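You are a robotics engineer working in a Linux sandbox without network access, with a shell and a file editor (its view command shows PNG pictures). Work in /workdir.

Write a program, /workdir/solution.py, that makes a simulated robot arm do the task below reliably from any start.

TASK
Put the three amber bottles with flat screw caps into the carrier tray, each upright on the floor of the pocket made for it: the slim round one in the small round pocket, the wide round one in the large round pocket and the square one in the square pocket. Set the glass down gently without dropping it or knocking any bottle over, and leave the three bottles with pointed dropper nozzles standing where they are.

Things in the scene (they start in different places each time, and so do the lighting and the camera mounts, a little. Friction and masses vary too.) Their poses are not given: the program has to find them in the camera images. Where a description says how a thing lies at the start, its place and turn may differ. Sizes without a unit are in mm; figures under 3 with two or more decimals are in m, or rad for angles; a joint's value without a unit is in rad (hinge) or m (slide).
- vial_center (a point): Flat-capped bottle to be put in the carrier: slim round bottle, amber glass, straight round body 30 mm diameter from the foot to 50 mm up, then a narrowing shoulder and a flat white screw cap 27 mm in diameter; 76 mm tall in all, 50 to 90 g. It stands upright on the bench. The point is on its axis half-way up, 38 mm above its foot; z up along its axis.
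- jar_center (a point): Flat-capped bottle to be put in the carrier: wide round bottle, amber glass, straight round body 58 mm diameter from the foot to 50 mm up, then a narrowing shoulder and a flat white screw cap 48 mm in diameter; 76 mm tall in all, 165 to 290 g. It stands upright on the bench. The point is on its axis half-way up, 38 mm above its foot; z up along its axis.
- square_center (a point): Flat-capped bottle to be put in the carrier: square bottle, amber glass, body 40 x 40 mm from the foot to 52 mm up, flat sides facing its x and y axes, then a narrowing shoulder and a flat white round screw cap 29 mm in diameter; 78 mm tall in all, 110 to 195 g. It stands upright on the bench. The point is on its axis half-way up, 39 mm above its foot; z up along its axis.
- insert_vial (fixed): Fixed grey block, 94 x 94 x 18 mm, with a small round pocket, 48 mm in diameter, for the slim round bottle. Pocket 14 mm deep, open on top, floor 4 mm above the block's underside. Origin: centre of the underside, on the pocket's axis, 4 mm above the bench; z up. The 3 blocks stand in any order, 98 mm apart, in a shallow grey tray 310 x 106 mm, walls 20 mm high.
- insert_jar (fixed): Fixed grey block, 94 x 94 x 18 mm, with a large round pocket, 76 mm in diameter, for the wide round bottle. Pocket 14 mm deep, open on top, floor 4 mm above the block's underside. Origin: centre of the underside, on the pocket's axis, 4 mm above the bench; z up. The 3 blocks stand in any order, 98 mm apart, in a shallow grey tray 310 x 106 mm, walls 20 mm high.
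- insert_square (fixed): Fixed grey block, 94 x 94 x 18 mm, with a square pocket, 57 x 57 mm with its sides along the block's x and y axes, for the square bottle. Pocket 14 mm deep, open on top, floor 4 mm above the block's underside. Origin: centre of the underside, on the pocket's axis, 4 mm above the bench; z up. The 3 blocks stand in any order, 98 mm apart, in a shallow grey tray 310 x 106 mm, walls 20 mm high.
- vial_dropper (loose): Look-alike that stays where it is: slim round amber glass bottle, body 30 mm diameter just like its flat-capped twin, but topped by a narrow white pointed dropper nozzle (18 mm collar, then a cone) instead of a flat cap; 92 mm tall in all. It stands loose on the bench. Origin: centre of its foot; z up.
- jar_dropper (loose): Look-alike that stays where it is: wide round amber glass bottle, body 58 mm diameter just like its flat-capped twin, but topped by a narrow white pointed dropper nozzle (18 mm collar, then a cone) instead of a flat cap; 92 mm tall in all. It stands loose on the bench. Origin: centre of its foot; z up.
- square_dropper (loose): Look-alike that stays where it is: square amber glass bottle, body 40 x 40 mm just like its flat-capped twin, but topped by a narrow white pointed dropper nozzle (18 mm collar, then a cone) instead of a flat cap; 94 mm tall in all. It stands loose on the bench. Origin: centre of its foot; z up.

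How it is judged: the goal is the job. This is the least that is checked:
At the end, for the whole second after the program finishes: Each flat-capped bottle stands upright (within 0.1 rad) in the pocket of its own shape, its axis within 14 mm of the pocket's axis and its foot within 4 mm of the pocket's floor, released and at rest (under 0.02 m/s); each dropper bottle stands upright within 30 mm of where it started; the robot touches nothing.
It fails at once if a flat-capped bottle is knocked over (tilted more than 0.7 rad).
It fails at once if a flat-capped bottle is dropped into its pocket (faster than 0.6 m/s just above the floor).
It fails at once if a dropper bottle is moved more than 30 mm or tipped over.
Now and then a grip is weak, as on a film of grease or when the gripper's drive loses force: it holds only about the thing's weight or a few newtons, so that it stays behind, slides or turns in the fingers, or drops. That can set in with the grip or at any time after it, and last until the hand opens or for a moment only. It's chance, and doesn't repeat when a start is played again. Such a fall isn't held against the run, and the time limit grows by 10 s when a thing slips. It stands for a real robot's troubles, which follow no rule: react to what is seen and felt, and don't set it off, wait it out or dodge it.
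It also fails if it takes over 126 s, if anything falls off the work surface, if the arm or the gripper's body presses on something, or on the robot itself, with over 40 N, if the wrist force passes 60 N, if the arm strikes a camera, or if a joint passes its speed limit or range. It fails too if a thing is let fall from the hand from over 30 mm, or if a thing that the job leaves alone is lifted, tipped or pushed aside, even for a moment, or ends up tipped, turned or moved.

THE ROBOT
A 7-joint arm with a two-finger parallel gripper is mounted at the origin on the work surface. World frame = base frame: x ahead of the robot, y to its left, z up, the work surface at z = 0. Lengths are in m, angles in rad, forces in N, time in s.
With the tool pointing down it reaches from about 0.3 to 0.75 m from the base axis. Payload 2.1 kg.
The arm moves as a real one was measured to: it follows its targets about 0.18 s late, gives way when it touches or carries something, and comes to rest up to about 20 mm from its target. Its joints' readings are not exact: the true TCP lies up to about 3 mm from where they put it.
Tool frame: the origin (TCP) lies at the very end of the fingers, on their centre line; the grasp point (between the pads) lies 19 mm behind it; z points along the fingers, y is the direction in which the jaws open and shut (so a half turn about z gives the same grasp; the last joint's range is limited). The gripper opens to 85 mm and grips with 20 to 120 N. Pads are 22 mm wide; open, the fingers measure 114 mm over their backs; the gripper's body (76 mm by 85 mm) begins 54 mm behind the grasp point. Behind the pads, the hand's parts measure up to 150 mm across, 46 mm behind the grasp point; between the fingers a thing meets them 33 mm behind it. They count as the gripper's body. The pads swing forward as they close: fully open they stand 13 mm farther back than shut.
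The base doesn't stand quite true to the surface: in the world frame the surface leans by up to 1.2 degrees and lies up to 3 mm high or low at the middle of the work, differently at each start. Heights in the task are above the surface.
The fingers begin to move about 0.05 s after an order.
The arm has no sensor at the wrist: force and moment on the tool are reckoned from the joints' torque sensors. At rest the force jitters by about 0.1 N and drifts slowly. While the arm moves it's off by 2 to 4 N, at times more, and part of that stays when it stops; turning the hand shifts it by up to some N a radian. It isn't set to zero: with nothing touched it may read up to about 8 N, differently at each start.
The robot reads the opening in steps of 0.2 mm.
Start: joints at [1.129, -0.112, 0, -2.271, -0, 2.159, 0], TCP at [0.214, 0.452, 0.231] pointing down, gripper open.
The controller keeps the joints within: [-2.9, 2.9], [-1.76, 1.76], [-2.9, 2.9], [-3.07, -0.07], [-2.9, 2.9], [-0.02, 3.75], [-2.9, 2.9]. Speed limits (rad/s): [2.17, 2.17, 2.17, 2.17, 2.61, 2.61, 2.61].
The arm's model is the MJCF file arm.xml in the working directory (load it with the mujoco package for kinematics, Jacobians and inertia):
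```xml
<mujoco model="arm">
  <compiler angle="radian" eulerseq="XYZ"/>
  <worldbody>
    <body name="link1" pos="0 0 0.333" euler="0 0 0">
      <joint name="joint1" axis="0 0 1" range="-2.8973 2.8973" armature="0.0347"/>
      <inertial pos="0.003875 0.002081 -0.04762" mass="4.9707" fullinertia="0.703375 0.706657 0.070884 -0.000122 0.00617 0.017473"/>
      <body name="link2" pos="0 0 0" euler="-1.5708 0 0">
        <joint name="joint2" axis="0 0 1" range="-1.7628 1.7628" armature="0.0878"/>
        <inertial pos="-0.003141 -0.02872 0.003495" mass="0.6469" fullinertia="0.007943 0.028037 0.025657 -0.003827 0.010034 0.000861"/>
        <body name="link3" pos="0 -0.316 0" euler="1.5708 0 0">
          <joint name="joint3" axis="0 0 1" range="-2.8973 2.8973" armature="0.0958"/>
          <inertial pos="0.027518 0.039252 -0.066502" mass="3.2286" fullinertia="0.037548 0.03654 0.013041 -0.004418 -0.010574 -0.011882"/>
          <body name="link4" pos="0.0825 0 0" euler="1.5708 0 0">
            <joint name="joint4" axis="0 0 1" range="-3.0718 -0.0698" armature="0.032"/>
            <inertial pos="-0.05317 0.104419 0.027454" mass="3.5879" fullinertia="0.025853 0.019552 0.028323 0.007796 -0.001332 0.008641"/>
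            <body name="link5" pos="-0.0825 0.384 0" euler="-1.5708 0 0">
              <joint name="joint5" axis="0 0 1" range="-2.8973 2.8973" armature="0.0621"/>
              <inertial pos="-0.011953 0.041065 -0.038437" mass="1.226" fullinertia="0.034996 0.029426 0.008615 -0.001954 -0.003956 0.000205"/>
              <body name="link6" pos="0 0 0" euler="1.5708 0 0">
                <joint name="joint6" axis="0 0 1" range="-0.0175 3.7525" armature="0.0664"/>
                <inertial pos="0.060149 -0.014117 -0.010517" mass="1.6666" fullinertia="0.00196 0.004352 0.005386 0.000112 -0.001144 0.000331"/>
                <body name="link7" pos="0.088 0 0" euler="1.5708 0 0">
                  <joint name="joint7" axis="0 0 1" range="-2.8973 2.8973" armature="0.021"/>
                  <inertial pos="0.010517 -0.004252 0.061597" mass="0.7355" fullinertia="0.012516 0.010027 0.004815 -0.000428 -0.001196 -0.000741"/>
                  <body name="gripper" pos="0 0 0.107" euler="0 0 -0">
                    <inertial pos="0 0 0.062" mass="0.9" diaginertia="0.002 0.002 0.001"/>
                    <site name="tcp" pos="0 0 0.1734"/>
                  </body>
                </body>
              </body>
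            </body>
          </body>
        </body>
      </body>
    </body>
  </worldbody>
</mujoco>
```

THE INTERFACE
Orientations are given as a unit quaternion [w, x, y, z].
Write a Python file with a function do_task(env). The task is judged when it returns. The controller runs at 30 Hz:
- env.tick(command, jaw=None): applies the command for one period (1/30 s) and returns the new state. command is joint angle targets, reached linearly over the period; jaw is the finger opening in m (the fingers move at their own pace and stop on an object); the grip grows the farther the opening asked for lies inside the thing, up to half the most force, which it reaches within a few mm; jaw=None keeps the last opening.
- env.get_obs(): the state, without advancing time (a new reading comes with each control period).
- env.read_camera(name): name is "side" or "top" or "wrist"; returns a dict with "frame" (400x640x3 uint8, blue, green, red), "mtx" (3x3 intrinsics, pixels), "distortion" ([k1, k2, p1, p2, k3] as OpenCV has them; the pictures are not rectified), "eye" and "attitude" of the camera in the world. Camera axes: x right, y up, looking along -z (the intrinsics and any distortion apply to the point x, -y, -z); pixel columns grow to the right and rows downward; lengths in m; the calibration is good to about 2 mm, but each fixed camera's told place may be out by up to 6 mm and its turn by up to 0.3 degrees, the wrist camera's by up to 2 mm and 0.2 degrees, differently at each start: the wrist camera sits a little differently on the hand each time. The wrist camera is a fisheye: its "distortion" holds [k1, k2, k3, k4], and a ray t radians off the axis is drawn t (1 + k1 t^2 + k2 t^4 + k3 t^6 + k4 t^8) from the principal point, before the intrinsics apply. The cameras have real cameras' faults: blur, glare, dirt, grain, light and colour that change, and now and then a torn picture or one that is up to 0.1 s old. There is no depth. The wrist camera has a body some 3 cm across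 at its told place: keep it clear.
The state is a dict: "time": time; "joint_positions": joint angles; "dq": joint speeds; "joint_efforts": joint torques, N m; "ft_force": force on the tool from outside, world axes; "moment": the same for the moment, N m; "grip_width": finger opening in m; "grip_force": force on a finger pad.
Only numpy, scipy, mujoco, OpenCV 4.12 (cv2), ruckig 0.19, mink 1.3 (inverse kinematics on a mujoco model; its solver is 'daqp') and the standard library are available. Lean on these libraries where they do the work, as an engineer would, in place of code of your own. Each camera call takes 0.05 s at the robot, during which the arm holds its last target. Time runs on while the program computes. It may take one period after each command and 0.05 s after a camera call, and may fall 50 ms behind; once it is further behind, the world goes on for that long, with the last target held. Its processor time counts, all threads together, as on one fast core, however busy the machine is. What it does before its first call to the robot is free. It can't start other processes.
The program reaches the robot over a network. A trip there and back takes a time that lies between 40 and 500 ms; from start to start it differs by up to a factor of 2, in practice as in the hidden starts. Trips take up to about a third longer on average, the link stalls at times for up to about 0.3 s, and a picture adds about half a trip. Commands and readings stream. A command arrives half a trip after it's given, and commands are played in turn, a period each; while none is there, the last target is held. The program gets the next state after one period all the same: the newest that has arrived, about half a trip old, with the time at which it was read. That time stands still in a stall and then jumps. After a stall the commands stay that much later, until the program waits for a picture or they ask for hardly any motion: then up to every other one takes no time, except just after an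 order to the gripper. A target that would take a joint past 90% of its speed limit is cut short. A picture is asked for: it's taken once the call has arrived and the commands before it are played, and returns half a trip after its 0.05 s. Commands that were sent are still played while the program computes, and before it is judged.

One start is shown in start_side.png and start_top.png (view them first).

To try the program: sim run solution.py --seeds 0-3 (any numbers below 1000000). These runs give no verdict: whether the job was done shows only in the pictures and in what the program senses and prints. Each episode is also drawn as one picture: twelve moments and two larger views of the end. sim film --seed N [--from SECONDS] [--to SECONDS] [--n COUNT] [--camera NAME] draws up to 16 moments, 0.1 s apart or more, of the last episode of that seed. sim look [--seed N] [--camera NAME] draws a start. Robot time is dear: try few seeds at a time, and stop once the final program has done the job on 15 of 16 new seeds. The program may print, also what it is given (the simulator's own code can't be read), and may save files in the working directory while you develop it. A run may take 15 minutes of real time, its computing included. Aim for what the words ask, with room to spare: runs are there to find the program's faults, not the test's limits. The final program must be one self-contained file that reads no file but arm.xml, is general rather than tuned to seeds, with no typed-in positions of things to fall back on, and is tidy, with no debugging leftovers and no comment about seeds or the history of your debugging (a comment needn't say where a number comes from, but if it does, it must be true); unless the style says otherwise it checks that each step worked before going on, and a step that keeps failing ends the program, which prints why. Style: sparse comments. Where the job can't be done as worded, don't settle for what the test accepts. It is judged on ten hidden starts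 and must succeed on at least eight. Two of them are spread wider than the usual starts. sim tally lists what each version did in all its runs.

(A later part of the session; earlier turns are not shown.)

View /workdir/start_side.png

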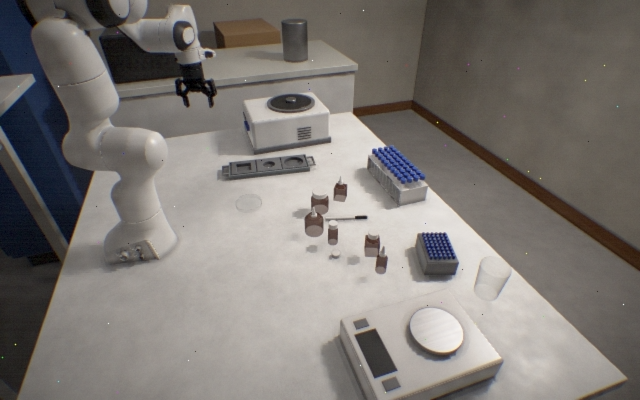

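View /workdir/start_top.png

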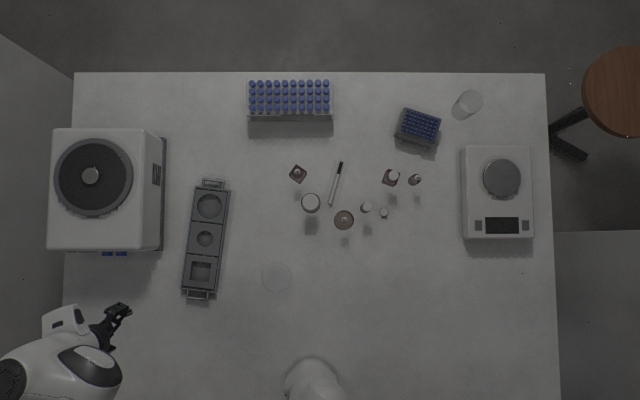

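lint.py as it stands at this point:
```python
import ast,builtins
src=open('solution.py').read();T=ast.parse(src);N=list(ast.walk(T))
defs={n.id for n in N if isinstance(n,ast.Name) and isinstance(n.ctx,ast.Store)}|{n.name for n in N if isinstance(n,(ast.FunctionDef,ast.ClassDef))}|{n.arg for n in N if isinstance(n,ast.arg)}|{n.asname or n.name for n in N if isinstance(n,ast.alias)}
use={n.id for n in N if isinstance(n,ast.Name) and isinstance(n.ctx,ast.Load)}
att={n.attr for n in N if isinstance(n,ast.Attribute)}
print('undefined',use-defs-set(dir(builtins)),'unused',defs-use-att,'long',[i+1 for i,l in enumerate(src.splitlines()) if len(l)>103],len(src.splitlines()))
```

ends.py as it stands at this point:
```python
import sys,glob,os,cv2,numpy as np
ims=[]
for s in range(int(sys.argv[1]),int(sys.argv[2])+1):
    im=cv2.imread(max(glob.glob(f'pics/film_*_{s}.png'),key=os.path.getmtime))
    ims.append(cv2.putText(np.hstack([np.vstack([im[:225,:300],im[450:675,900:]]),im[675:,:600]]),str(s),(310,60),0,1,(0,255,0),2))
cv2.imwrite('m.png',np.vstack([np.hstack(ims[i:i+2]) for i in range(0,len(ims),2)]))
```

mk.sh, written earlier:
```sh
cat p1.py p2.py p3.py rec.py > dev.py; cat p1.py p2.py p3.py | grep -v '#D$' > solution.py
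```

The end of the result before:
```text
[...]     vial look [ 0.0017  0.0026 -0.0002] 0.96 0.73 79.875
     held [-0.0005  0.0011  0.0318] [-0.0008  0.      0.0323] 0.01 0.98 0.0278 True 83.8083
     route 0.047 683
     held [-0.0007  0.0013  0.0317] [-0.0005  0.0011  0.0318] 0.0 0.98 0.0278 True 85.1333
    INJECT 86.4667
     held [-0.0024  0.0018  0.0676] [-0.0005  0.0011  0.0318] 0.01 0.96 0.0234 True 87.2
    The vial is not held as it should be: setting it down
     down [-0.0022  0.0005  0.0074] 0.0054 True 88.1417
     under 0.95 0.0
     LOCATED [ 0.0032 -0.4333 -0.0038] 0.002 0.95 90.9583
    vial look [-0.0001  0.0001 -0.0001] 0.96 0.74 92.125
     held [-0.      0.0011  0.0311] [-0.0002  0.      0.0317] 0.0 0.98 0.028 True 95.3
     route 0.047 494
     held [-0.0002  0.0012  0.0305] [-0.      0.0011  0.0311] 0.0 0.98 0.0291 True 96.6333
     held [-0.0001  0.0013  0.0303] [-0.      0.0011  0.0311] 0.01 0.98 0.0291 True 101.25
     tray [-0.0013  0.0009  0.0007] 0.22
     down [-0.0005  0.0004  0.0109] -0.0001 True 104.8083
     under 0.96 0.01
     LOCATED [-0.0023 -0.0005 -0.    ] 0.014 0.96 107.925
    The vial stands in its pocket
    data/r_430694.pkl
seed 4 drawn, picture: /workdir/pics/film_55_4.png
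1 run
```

```bash
cd /workdir; sed -i '/^TRAY_SIZE/d' p1.py; sh mk.sh; python lint.py; grep -n 'print' solution.py; sim run solution.py --seeds 300-305 | grep -v 'drawn\|printed'; python ends.py 300 305; sim tally | tail -1
```

View /workdir/m.png

```text
undefined {'why'} unused {'_', 'do_task', '__init__'} long [] 1154
882:            print(f"The grip on the {bottle.kind} feels weak: gripping again")
909:            print(f"No firm grip on the {held.kind}")
919:            print(f"The {held.kind} is not in the hand")
957:        print(f"The {held.kind} is not held as it should be: setting it down")
1071:        print(f"The {bottle.kind} has fallen over: standing it up")
1136:                print(f"The {bottle.kind} stands in its pocket")
1154:        print("Stopped:", why)
seed 300: ran (81.0 s, 3.42 s of it while the program computed)
  peaks (forces smoothed over 0.04 s; joint_speed as a share of its limit): {'wrist_N': 7.87, 'joint_speed': 0.61}
    The jar stands in its pocket
    The square stands in its pocket
    The vial stands in its pocket
seed 301: ran (75.26 s, 4.09 s of it while the program computed)
  peaks (forces smoothed over 0.04 s; joint_speed as a share of its limit): {'wrist_N': 7.65, 'joint_speed': 0.58}
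    The jar stands in its pocket
    The vial stands in its pocket
    The square stands in its pocket
seed 302: ran (81.5 s, 5.0 s of it while the program computed)
  peaks (forces smoothed over 0.04 s; joint_speed as a share of its limit): {'wrist_N': 8.89, 'joint_speed': 0.45}
    The square stands in its pocket
    The vial stands in its pocket
    The jar stands in its pocket
seed 303: ran (74.88 s, 4.24 s of it while the program computed)
  peaks (forces smoothed over 0.04 s; joint_speed as a share of its limit): {'wrist_N': 7.39, 'joint_speed': 0.57}
    The vial stands in its pocket
    The jar stands in its pocket
    The square stands in its pocket
seed 304: ran (75.18 s, 4.97 s of it while the program computed)
  peaks (forces smoothed over 0.04 s; joint_speed as a share of its limit): {'wrist_N': 7.41, 'joint_speed': 0.39}
    The jar stands in its pocket
    The grip on the square feels weak: gripping again
    The square stands in its pocket
    The vial stands in its pocket
seed 305: ran (72.98 s, 3.56 s of it while the program computed)
  peaks (forces smoothed over 0.04 s; joint_speed as a share of its limit): {'wrist_N': 7.7, 'joint_speed': 0.56}
    The square stands in its pocket
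    The jar stands in its pocket
    The vial stands in its pocket
6 run
version 20, solution.py as it stands: 6 runs, on seeds 300-305; peak wrist force 9 N, highest fall 0 mm, largest shift of a thing to be left alone 0 mm
```

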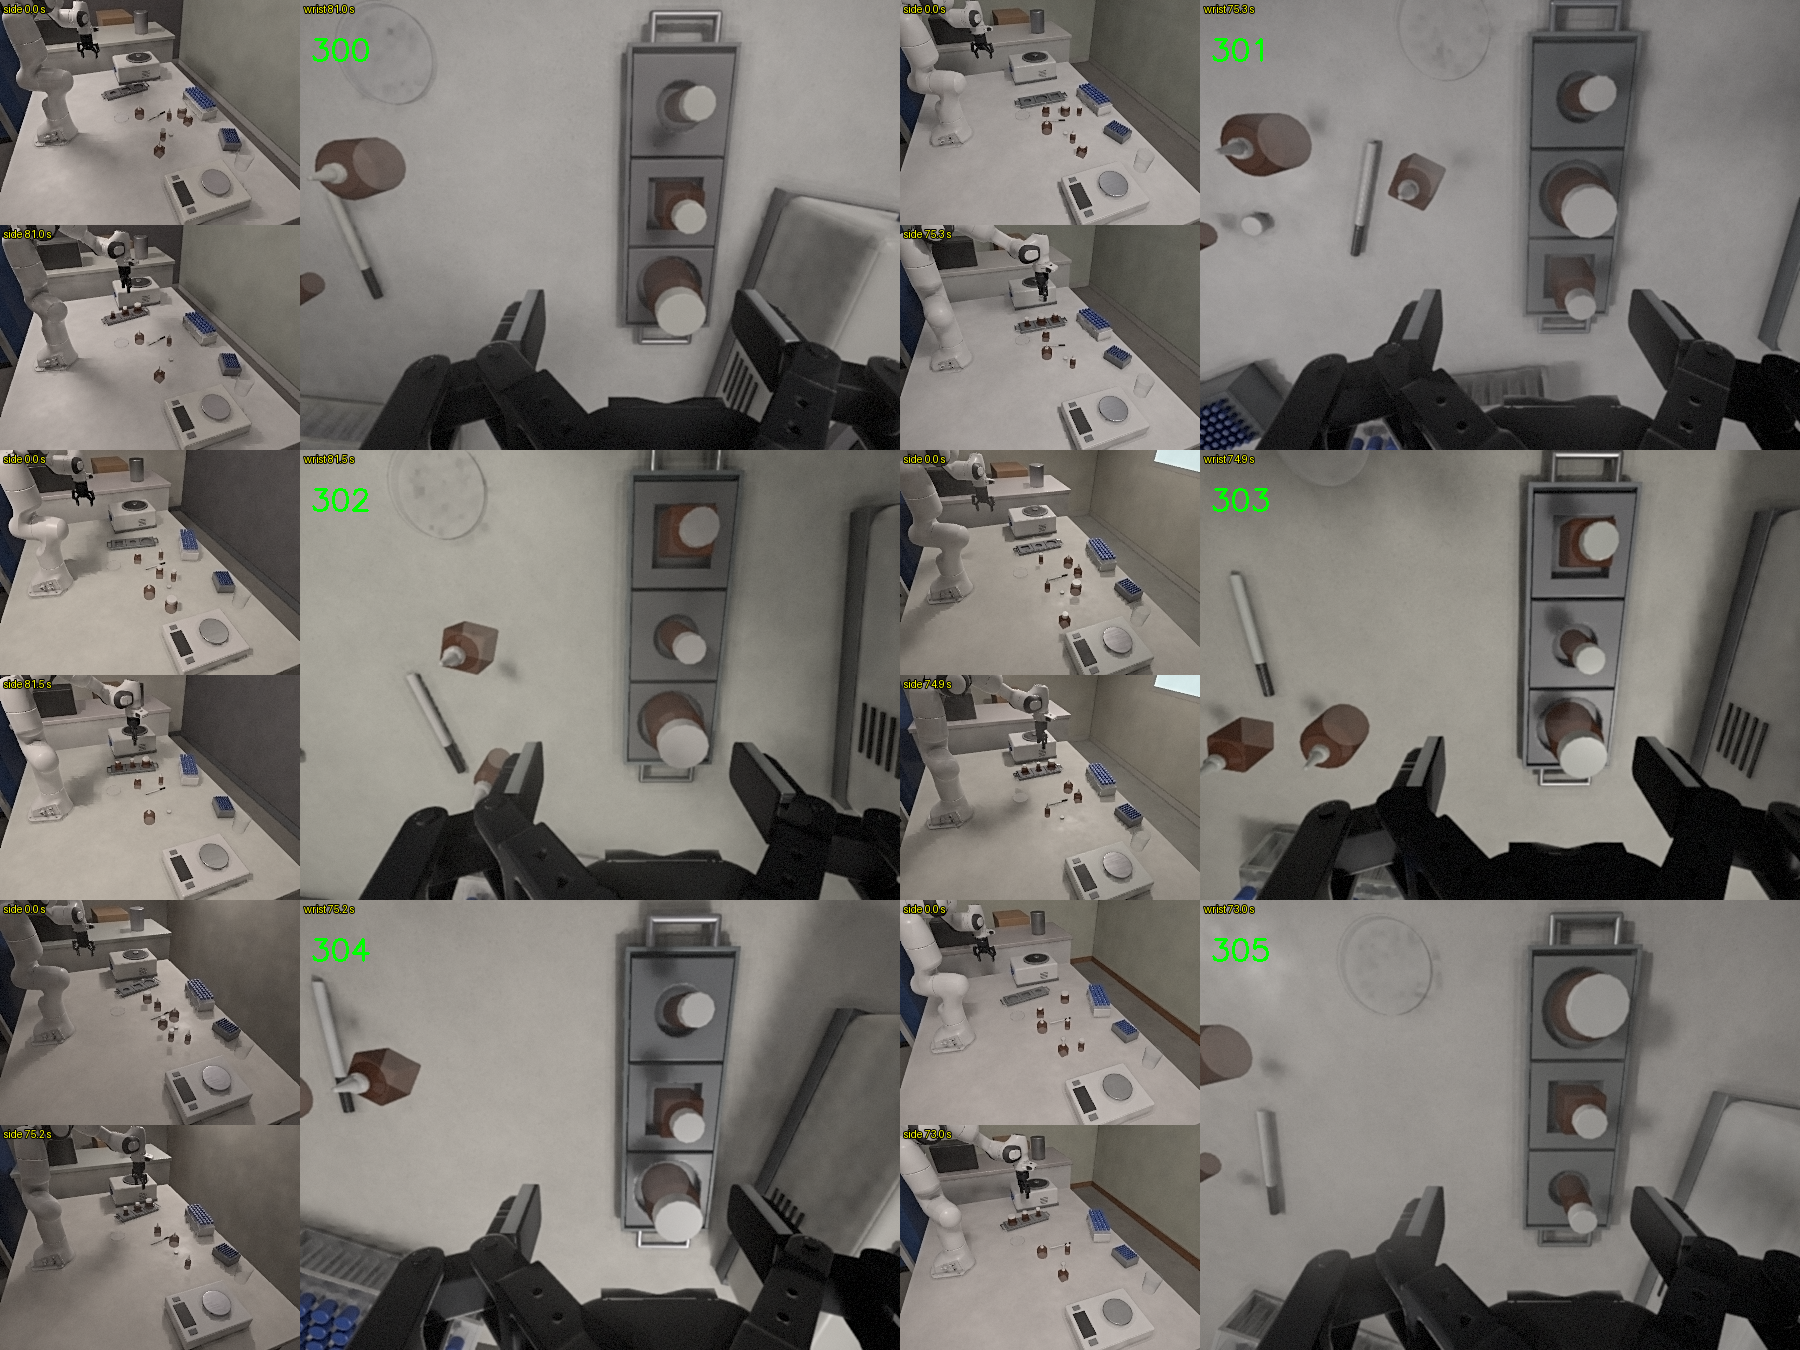

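```bash
cd /workdir; sim run solution.py --seeds 306-311 | grep -v 'drawn\|printed'; python ends.py 306 311; sim tally | tail -1
```

View /workdir/m.png

```text
seed 306: ran (94.42 s, 4.25 s of it while the program computed)
  peaks (forces smoothed over 0.04 s; joint_speed as a share of its limit): {'wrist_N': 9.79, 'joint_speed': 0.44}
    The jar stands in its pocket
    The grip on the vial feels weak: gripping again
    No firm grip on the vial
    The vial stands in its pocket
    The square stands in its pocket
seed 307: ran (88.88 s, 4.04 s of it while the program computed)
  peaks (forces smoothed over 0.04 s; joint_speed as a share of its limit): {'wrist_N': 9.48, 'joint_speed': 0.5}
    The square stands in its pocket
    The vial stands in its pocket
    The jar is not held as it should be: setting it down
    The jar stands in its pocket
seed 308: ran (77.78 s, 3.34 s of it while the program computed)
  peaks (forces smoothed over 0.04 s; joint_speed as a share of its limit): {'wrist_N': 9.02, 'joint_speed': 0.54}
    The jar stands in its pocket
    The vial stands in its pocket
    The square stands in its pocket
seed 309: ran (82.33 s, 3.7 s of it while the program computed)
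  peaks (forces smoothed over 0.04 s; joint_speed as a share of its limit): {'wrist_N': 10.18, 'joint_speed': 0.56}
    The square stands in its pocket
    The vial stands in its pocket
    The jar stands in its pocket
seed 310: ran (70.88 s, 3.19 s of it while the program computed)
  peaks (forces smoothed over 0.04 s; joint_speed as a share of its limit): {'wrist_N': 7.79, 'joint_speed': 0.61}
    The vial stands in its pocket
    The square stands in its pocket
    The jar stands in its pocket
seed 311: ran (75.63 s, 5.78 s of it while the program computed)
  peaks (forces smoothed over 0.04 s; joint_speed as a share of its limit): {'wrist_N': 9.46, 'joint_speed': 0.47}
    The square stands in its pocket
    The jar stands in its pocket
    The vial stands in its pocket
6 run
version 20, solution.py as it stands: 12 runs, on seeds 300-311; peak wrist force 10 N, highest fall 0 mm, largest shift of a thing to be left alone 0 mm
```

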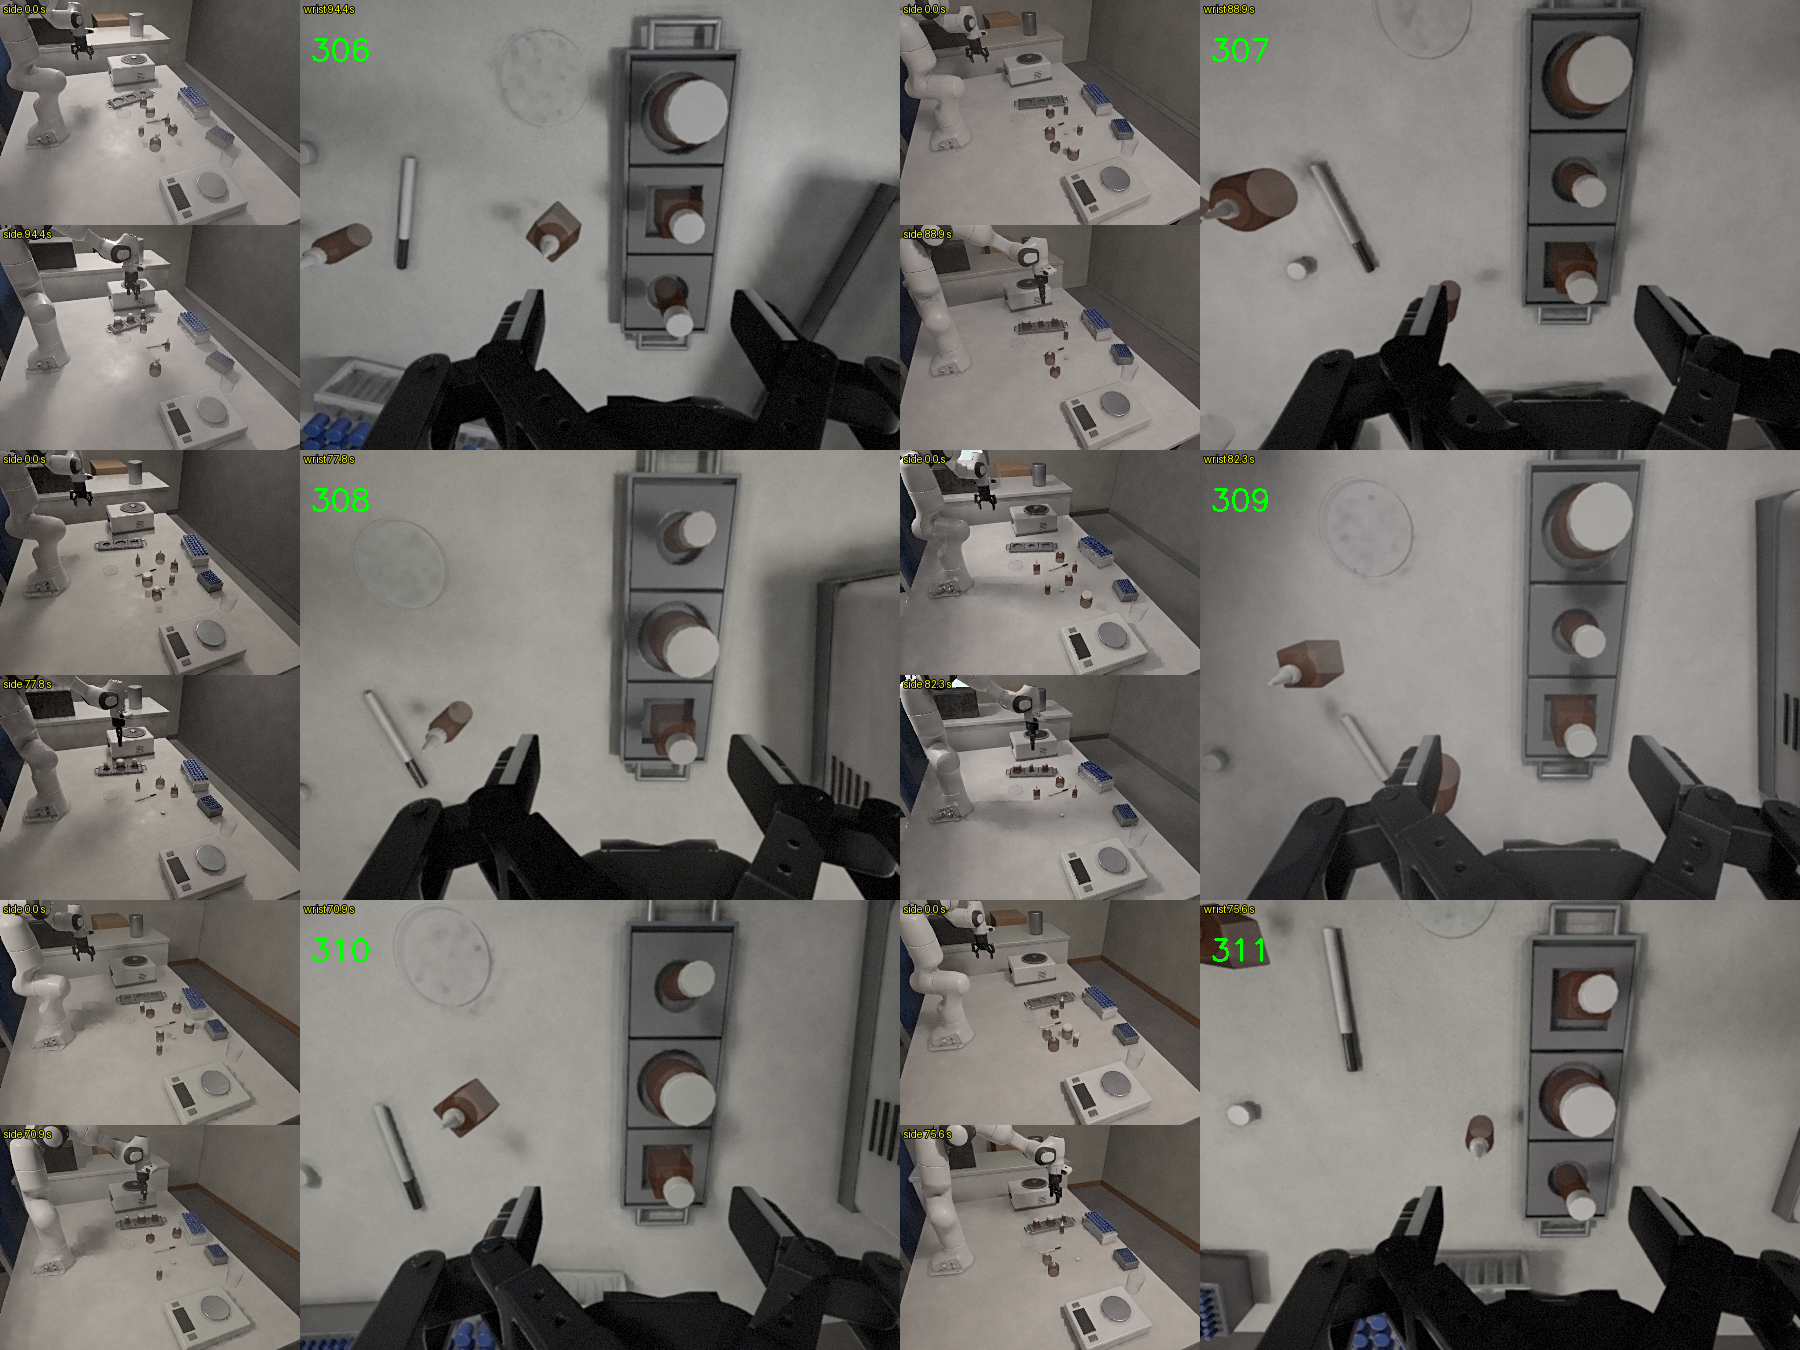

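```bash
cd /workdir; sim run solution.py --seeds 312-315 | grep -v 'drawn\|printed'; python ends.py 312 315; sim tally | tail -4
```

View /workdir/m.png

```text
seed 312: ran (72.16 s, 3.47 s of it while the program computed)
  peaks (forces smoothed over 0.04 s; joint_speed as a share of its limit): {'wrist_N': 8.53, 'joint_speed': 0.62}
    The grip on the square feels weak: gripping again
    The square stands in its pocket
    The vial stands in its pocket
    The jar stands in its pocket
seed 313: ran (72.86 s, 5.17 s of it while the program computed)
  peaks (forces smoothed over 0.04 s; joint_speed as a share of its limit): {'wrist_N': 7.98, 'joint_speed': 0.51}
    The square stands in its pocket
    The vial stands in its pocket
    The jar stands in its pocket
seed 314: ran (88.59 s, 3.88 s of it while the program computed)
  peaks (forces smoothed over 0.04 s; joint_speed as a share of its limit): {'wrist_N': 8.89, 'joint_speed': 0.53}
    The jar stands in its pocket
    The vial is not held as it should be: setting it down
    The vial stands in its pocket
    The square stands in its pocket
seed 315: ran (83.1 s, 3.55 s of it while the program computed)
  peaks (forces smoothed over 0.04 s; joint_speed as a share of its limit): {'wrist_N': 7.22, 'joint_speed': 0.56}
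    The jar stands in its pocket
    The square stands in its pocket
    The vial stands in its pocket
4 run
version 17, solution.py: 16 runs, on seeds 200-215; peak wrist force 11 N, highest fall 3 mm, largest shift of a thing to be left alone 0 mm
version 18, dev.py: 2 runs, on seeds 212,215; peak wrist force 8 N, highest fall 0 mm, largest shift of a thing to be left alone 0 mm
version 19, dev_rim.py: 1 runs, on seeds 4; peak wrist force 8 N, highest fall 16 mm, largest shift of a thing to be left alone 0 mm
version 20, solution.py as it stands: 16 runs, on seeds 300-315; peak wrist force 10 N, highest fall 0 mm, largest shift of a thing to be left alone 0 mm
```

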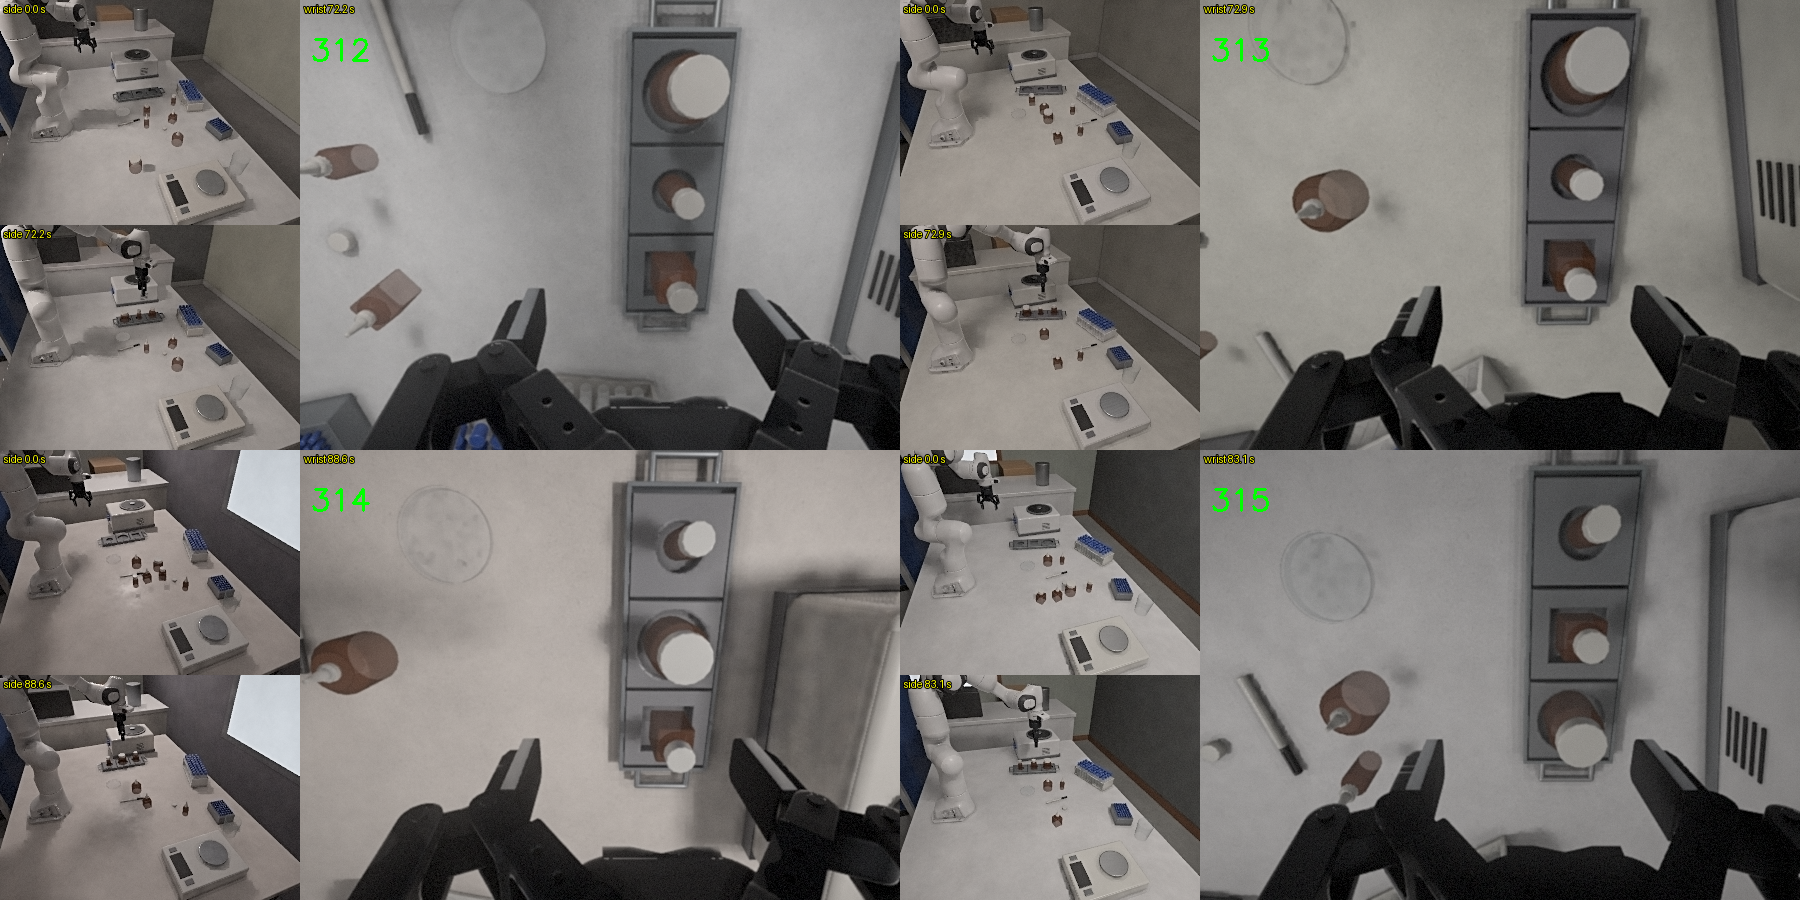

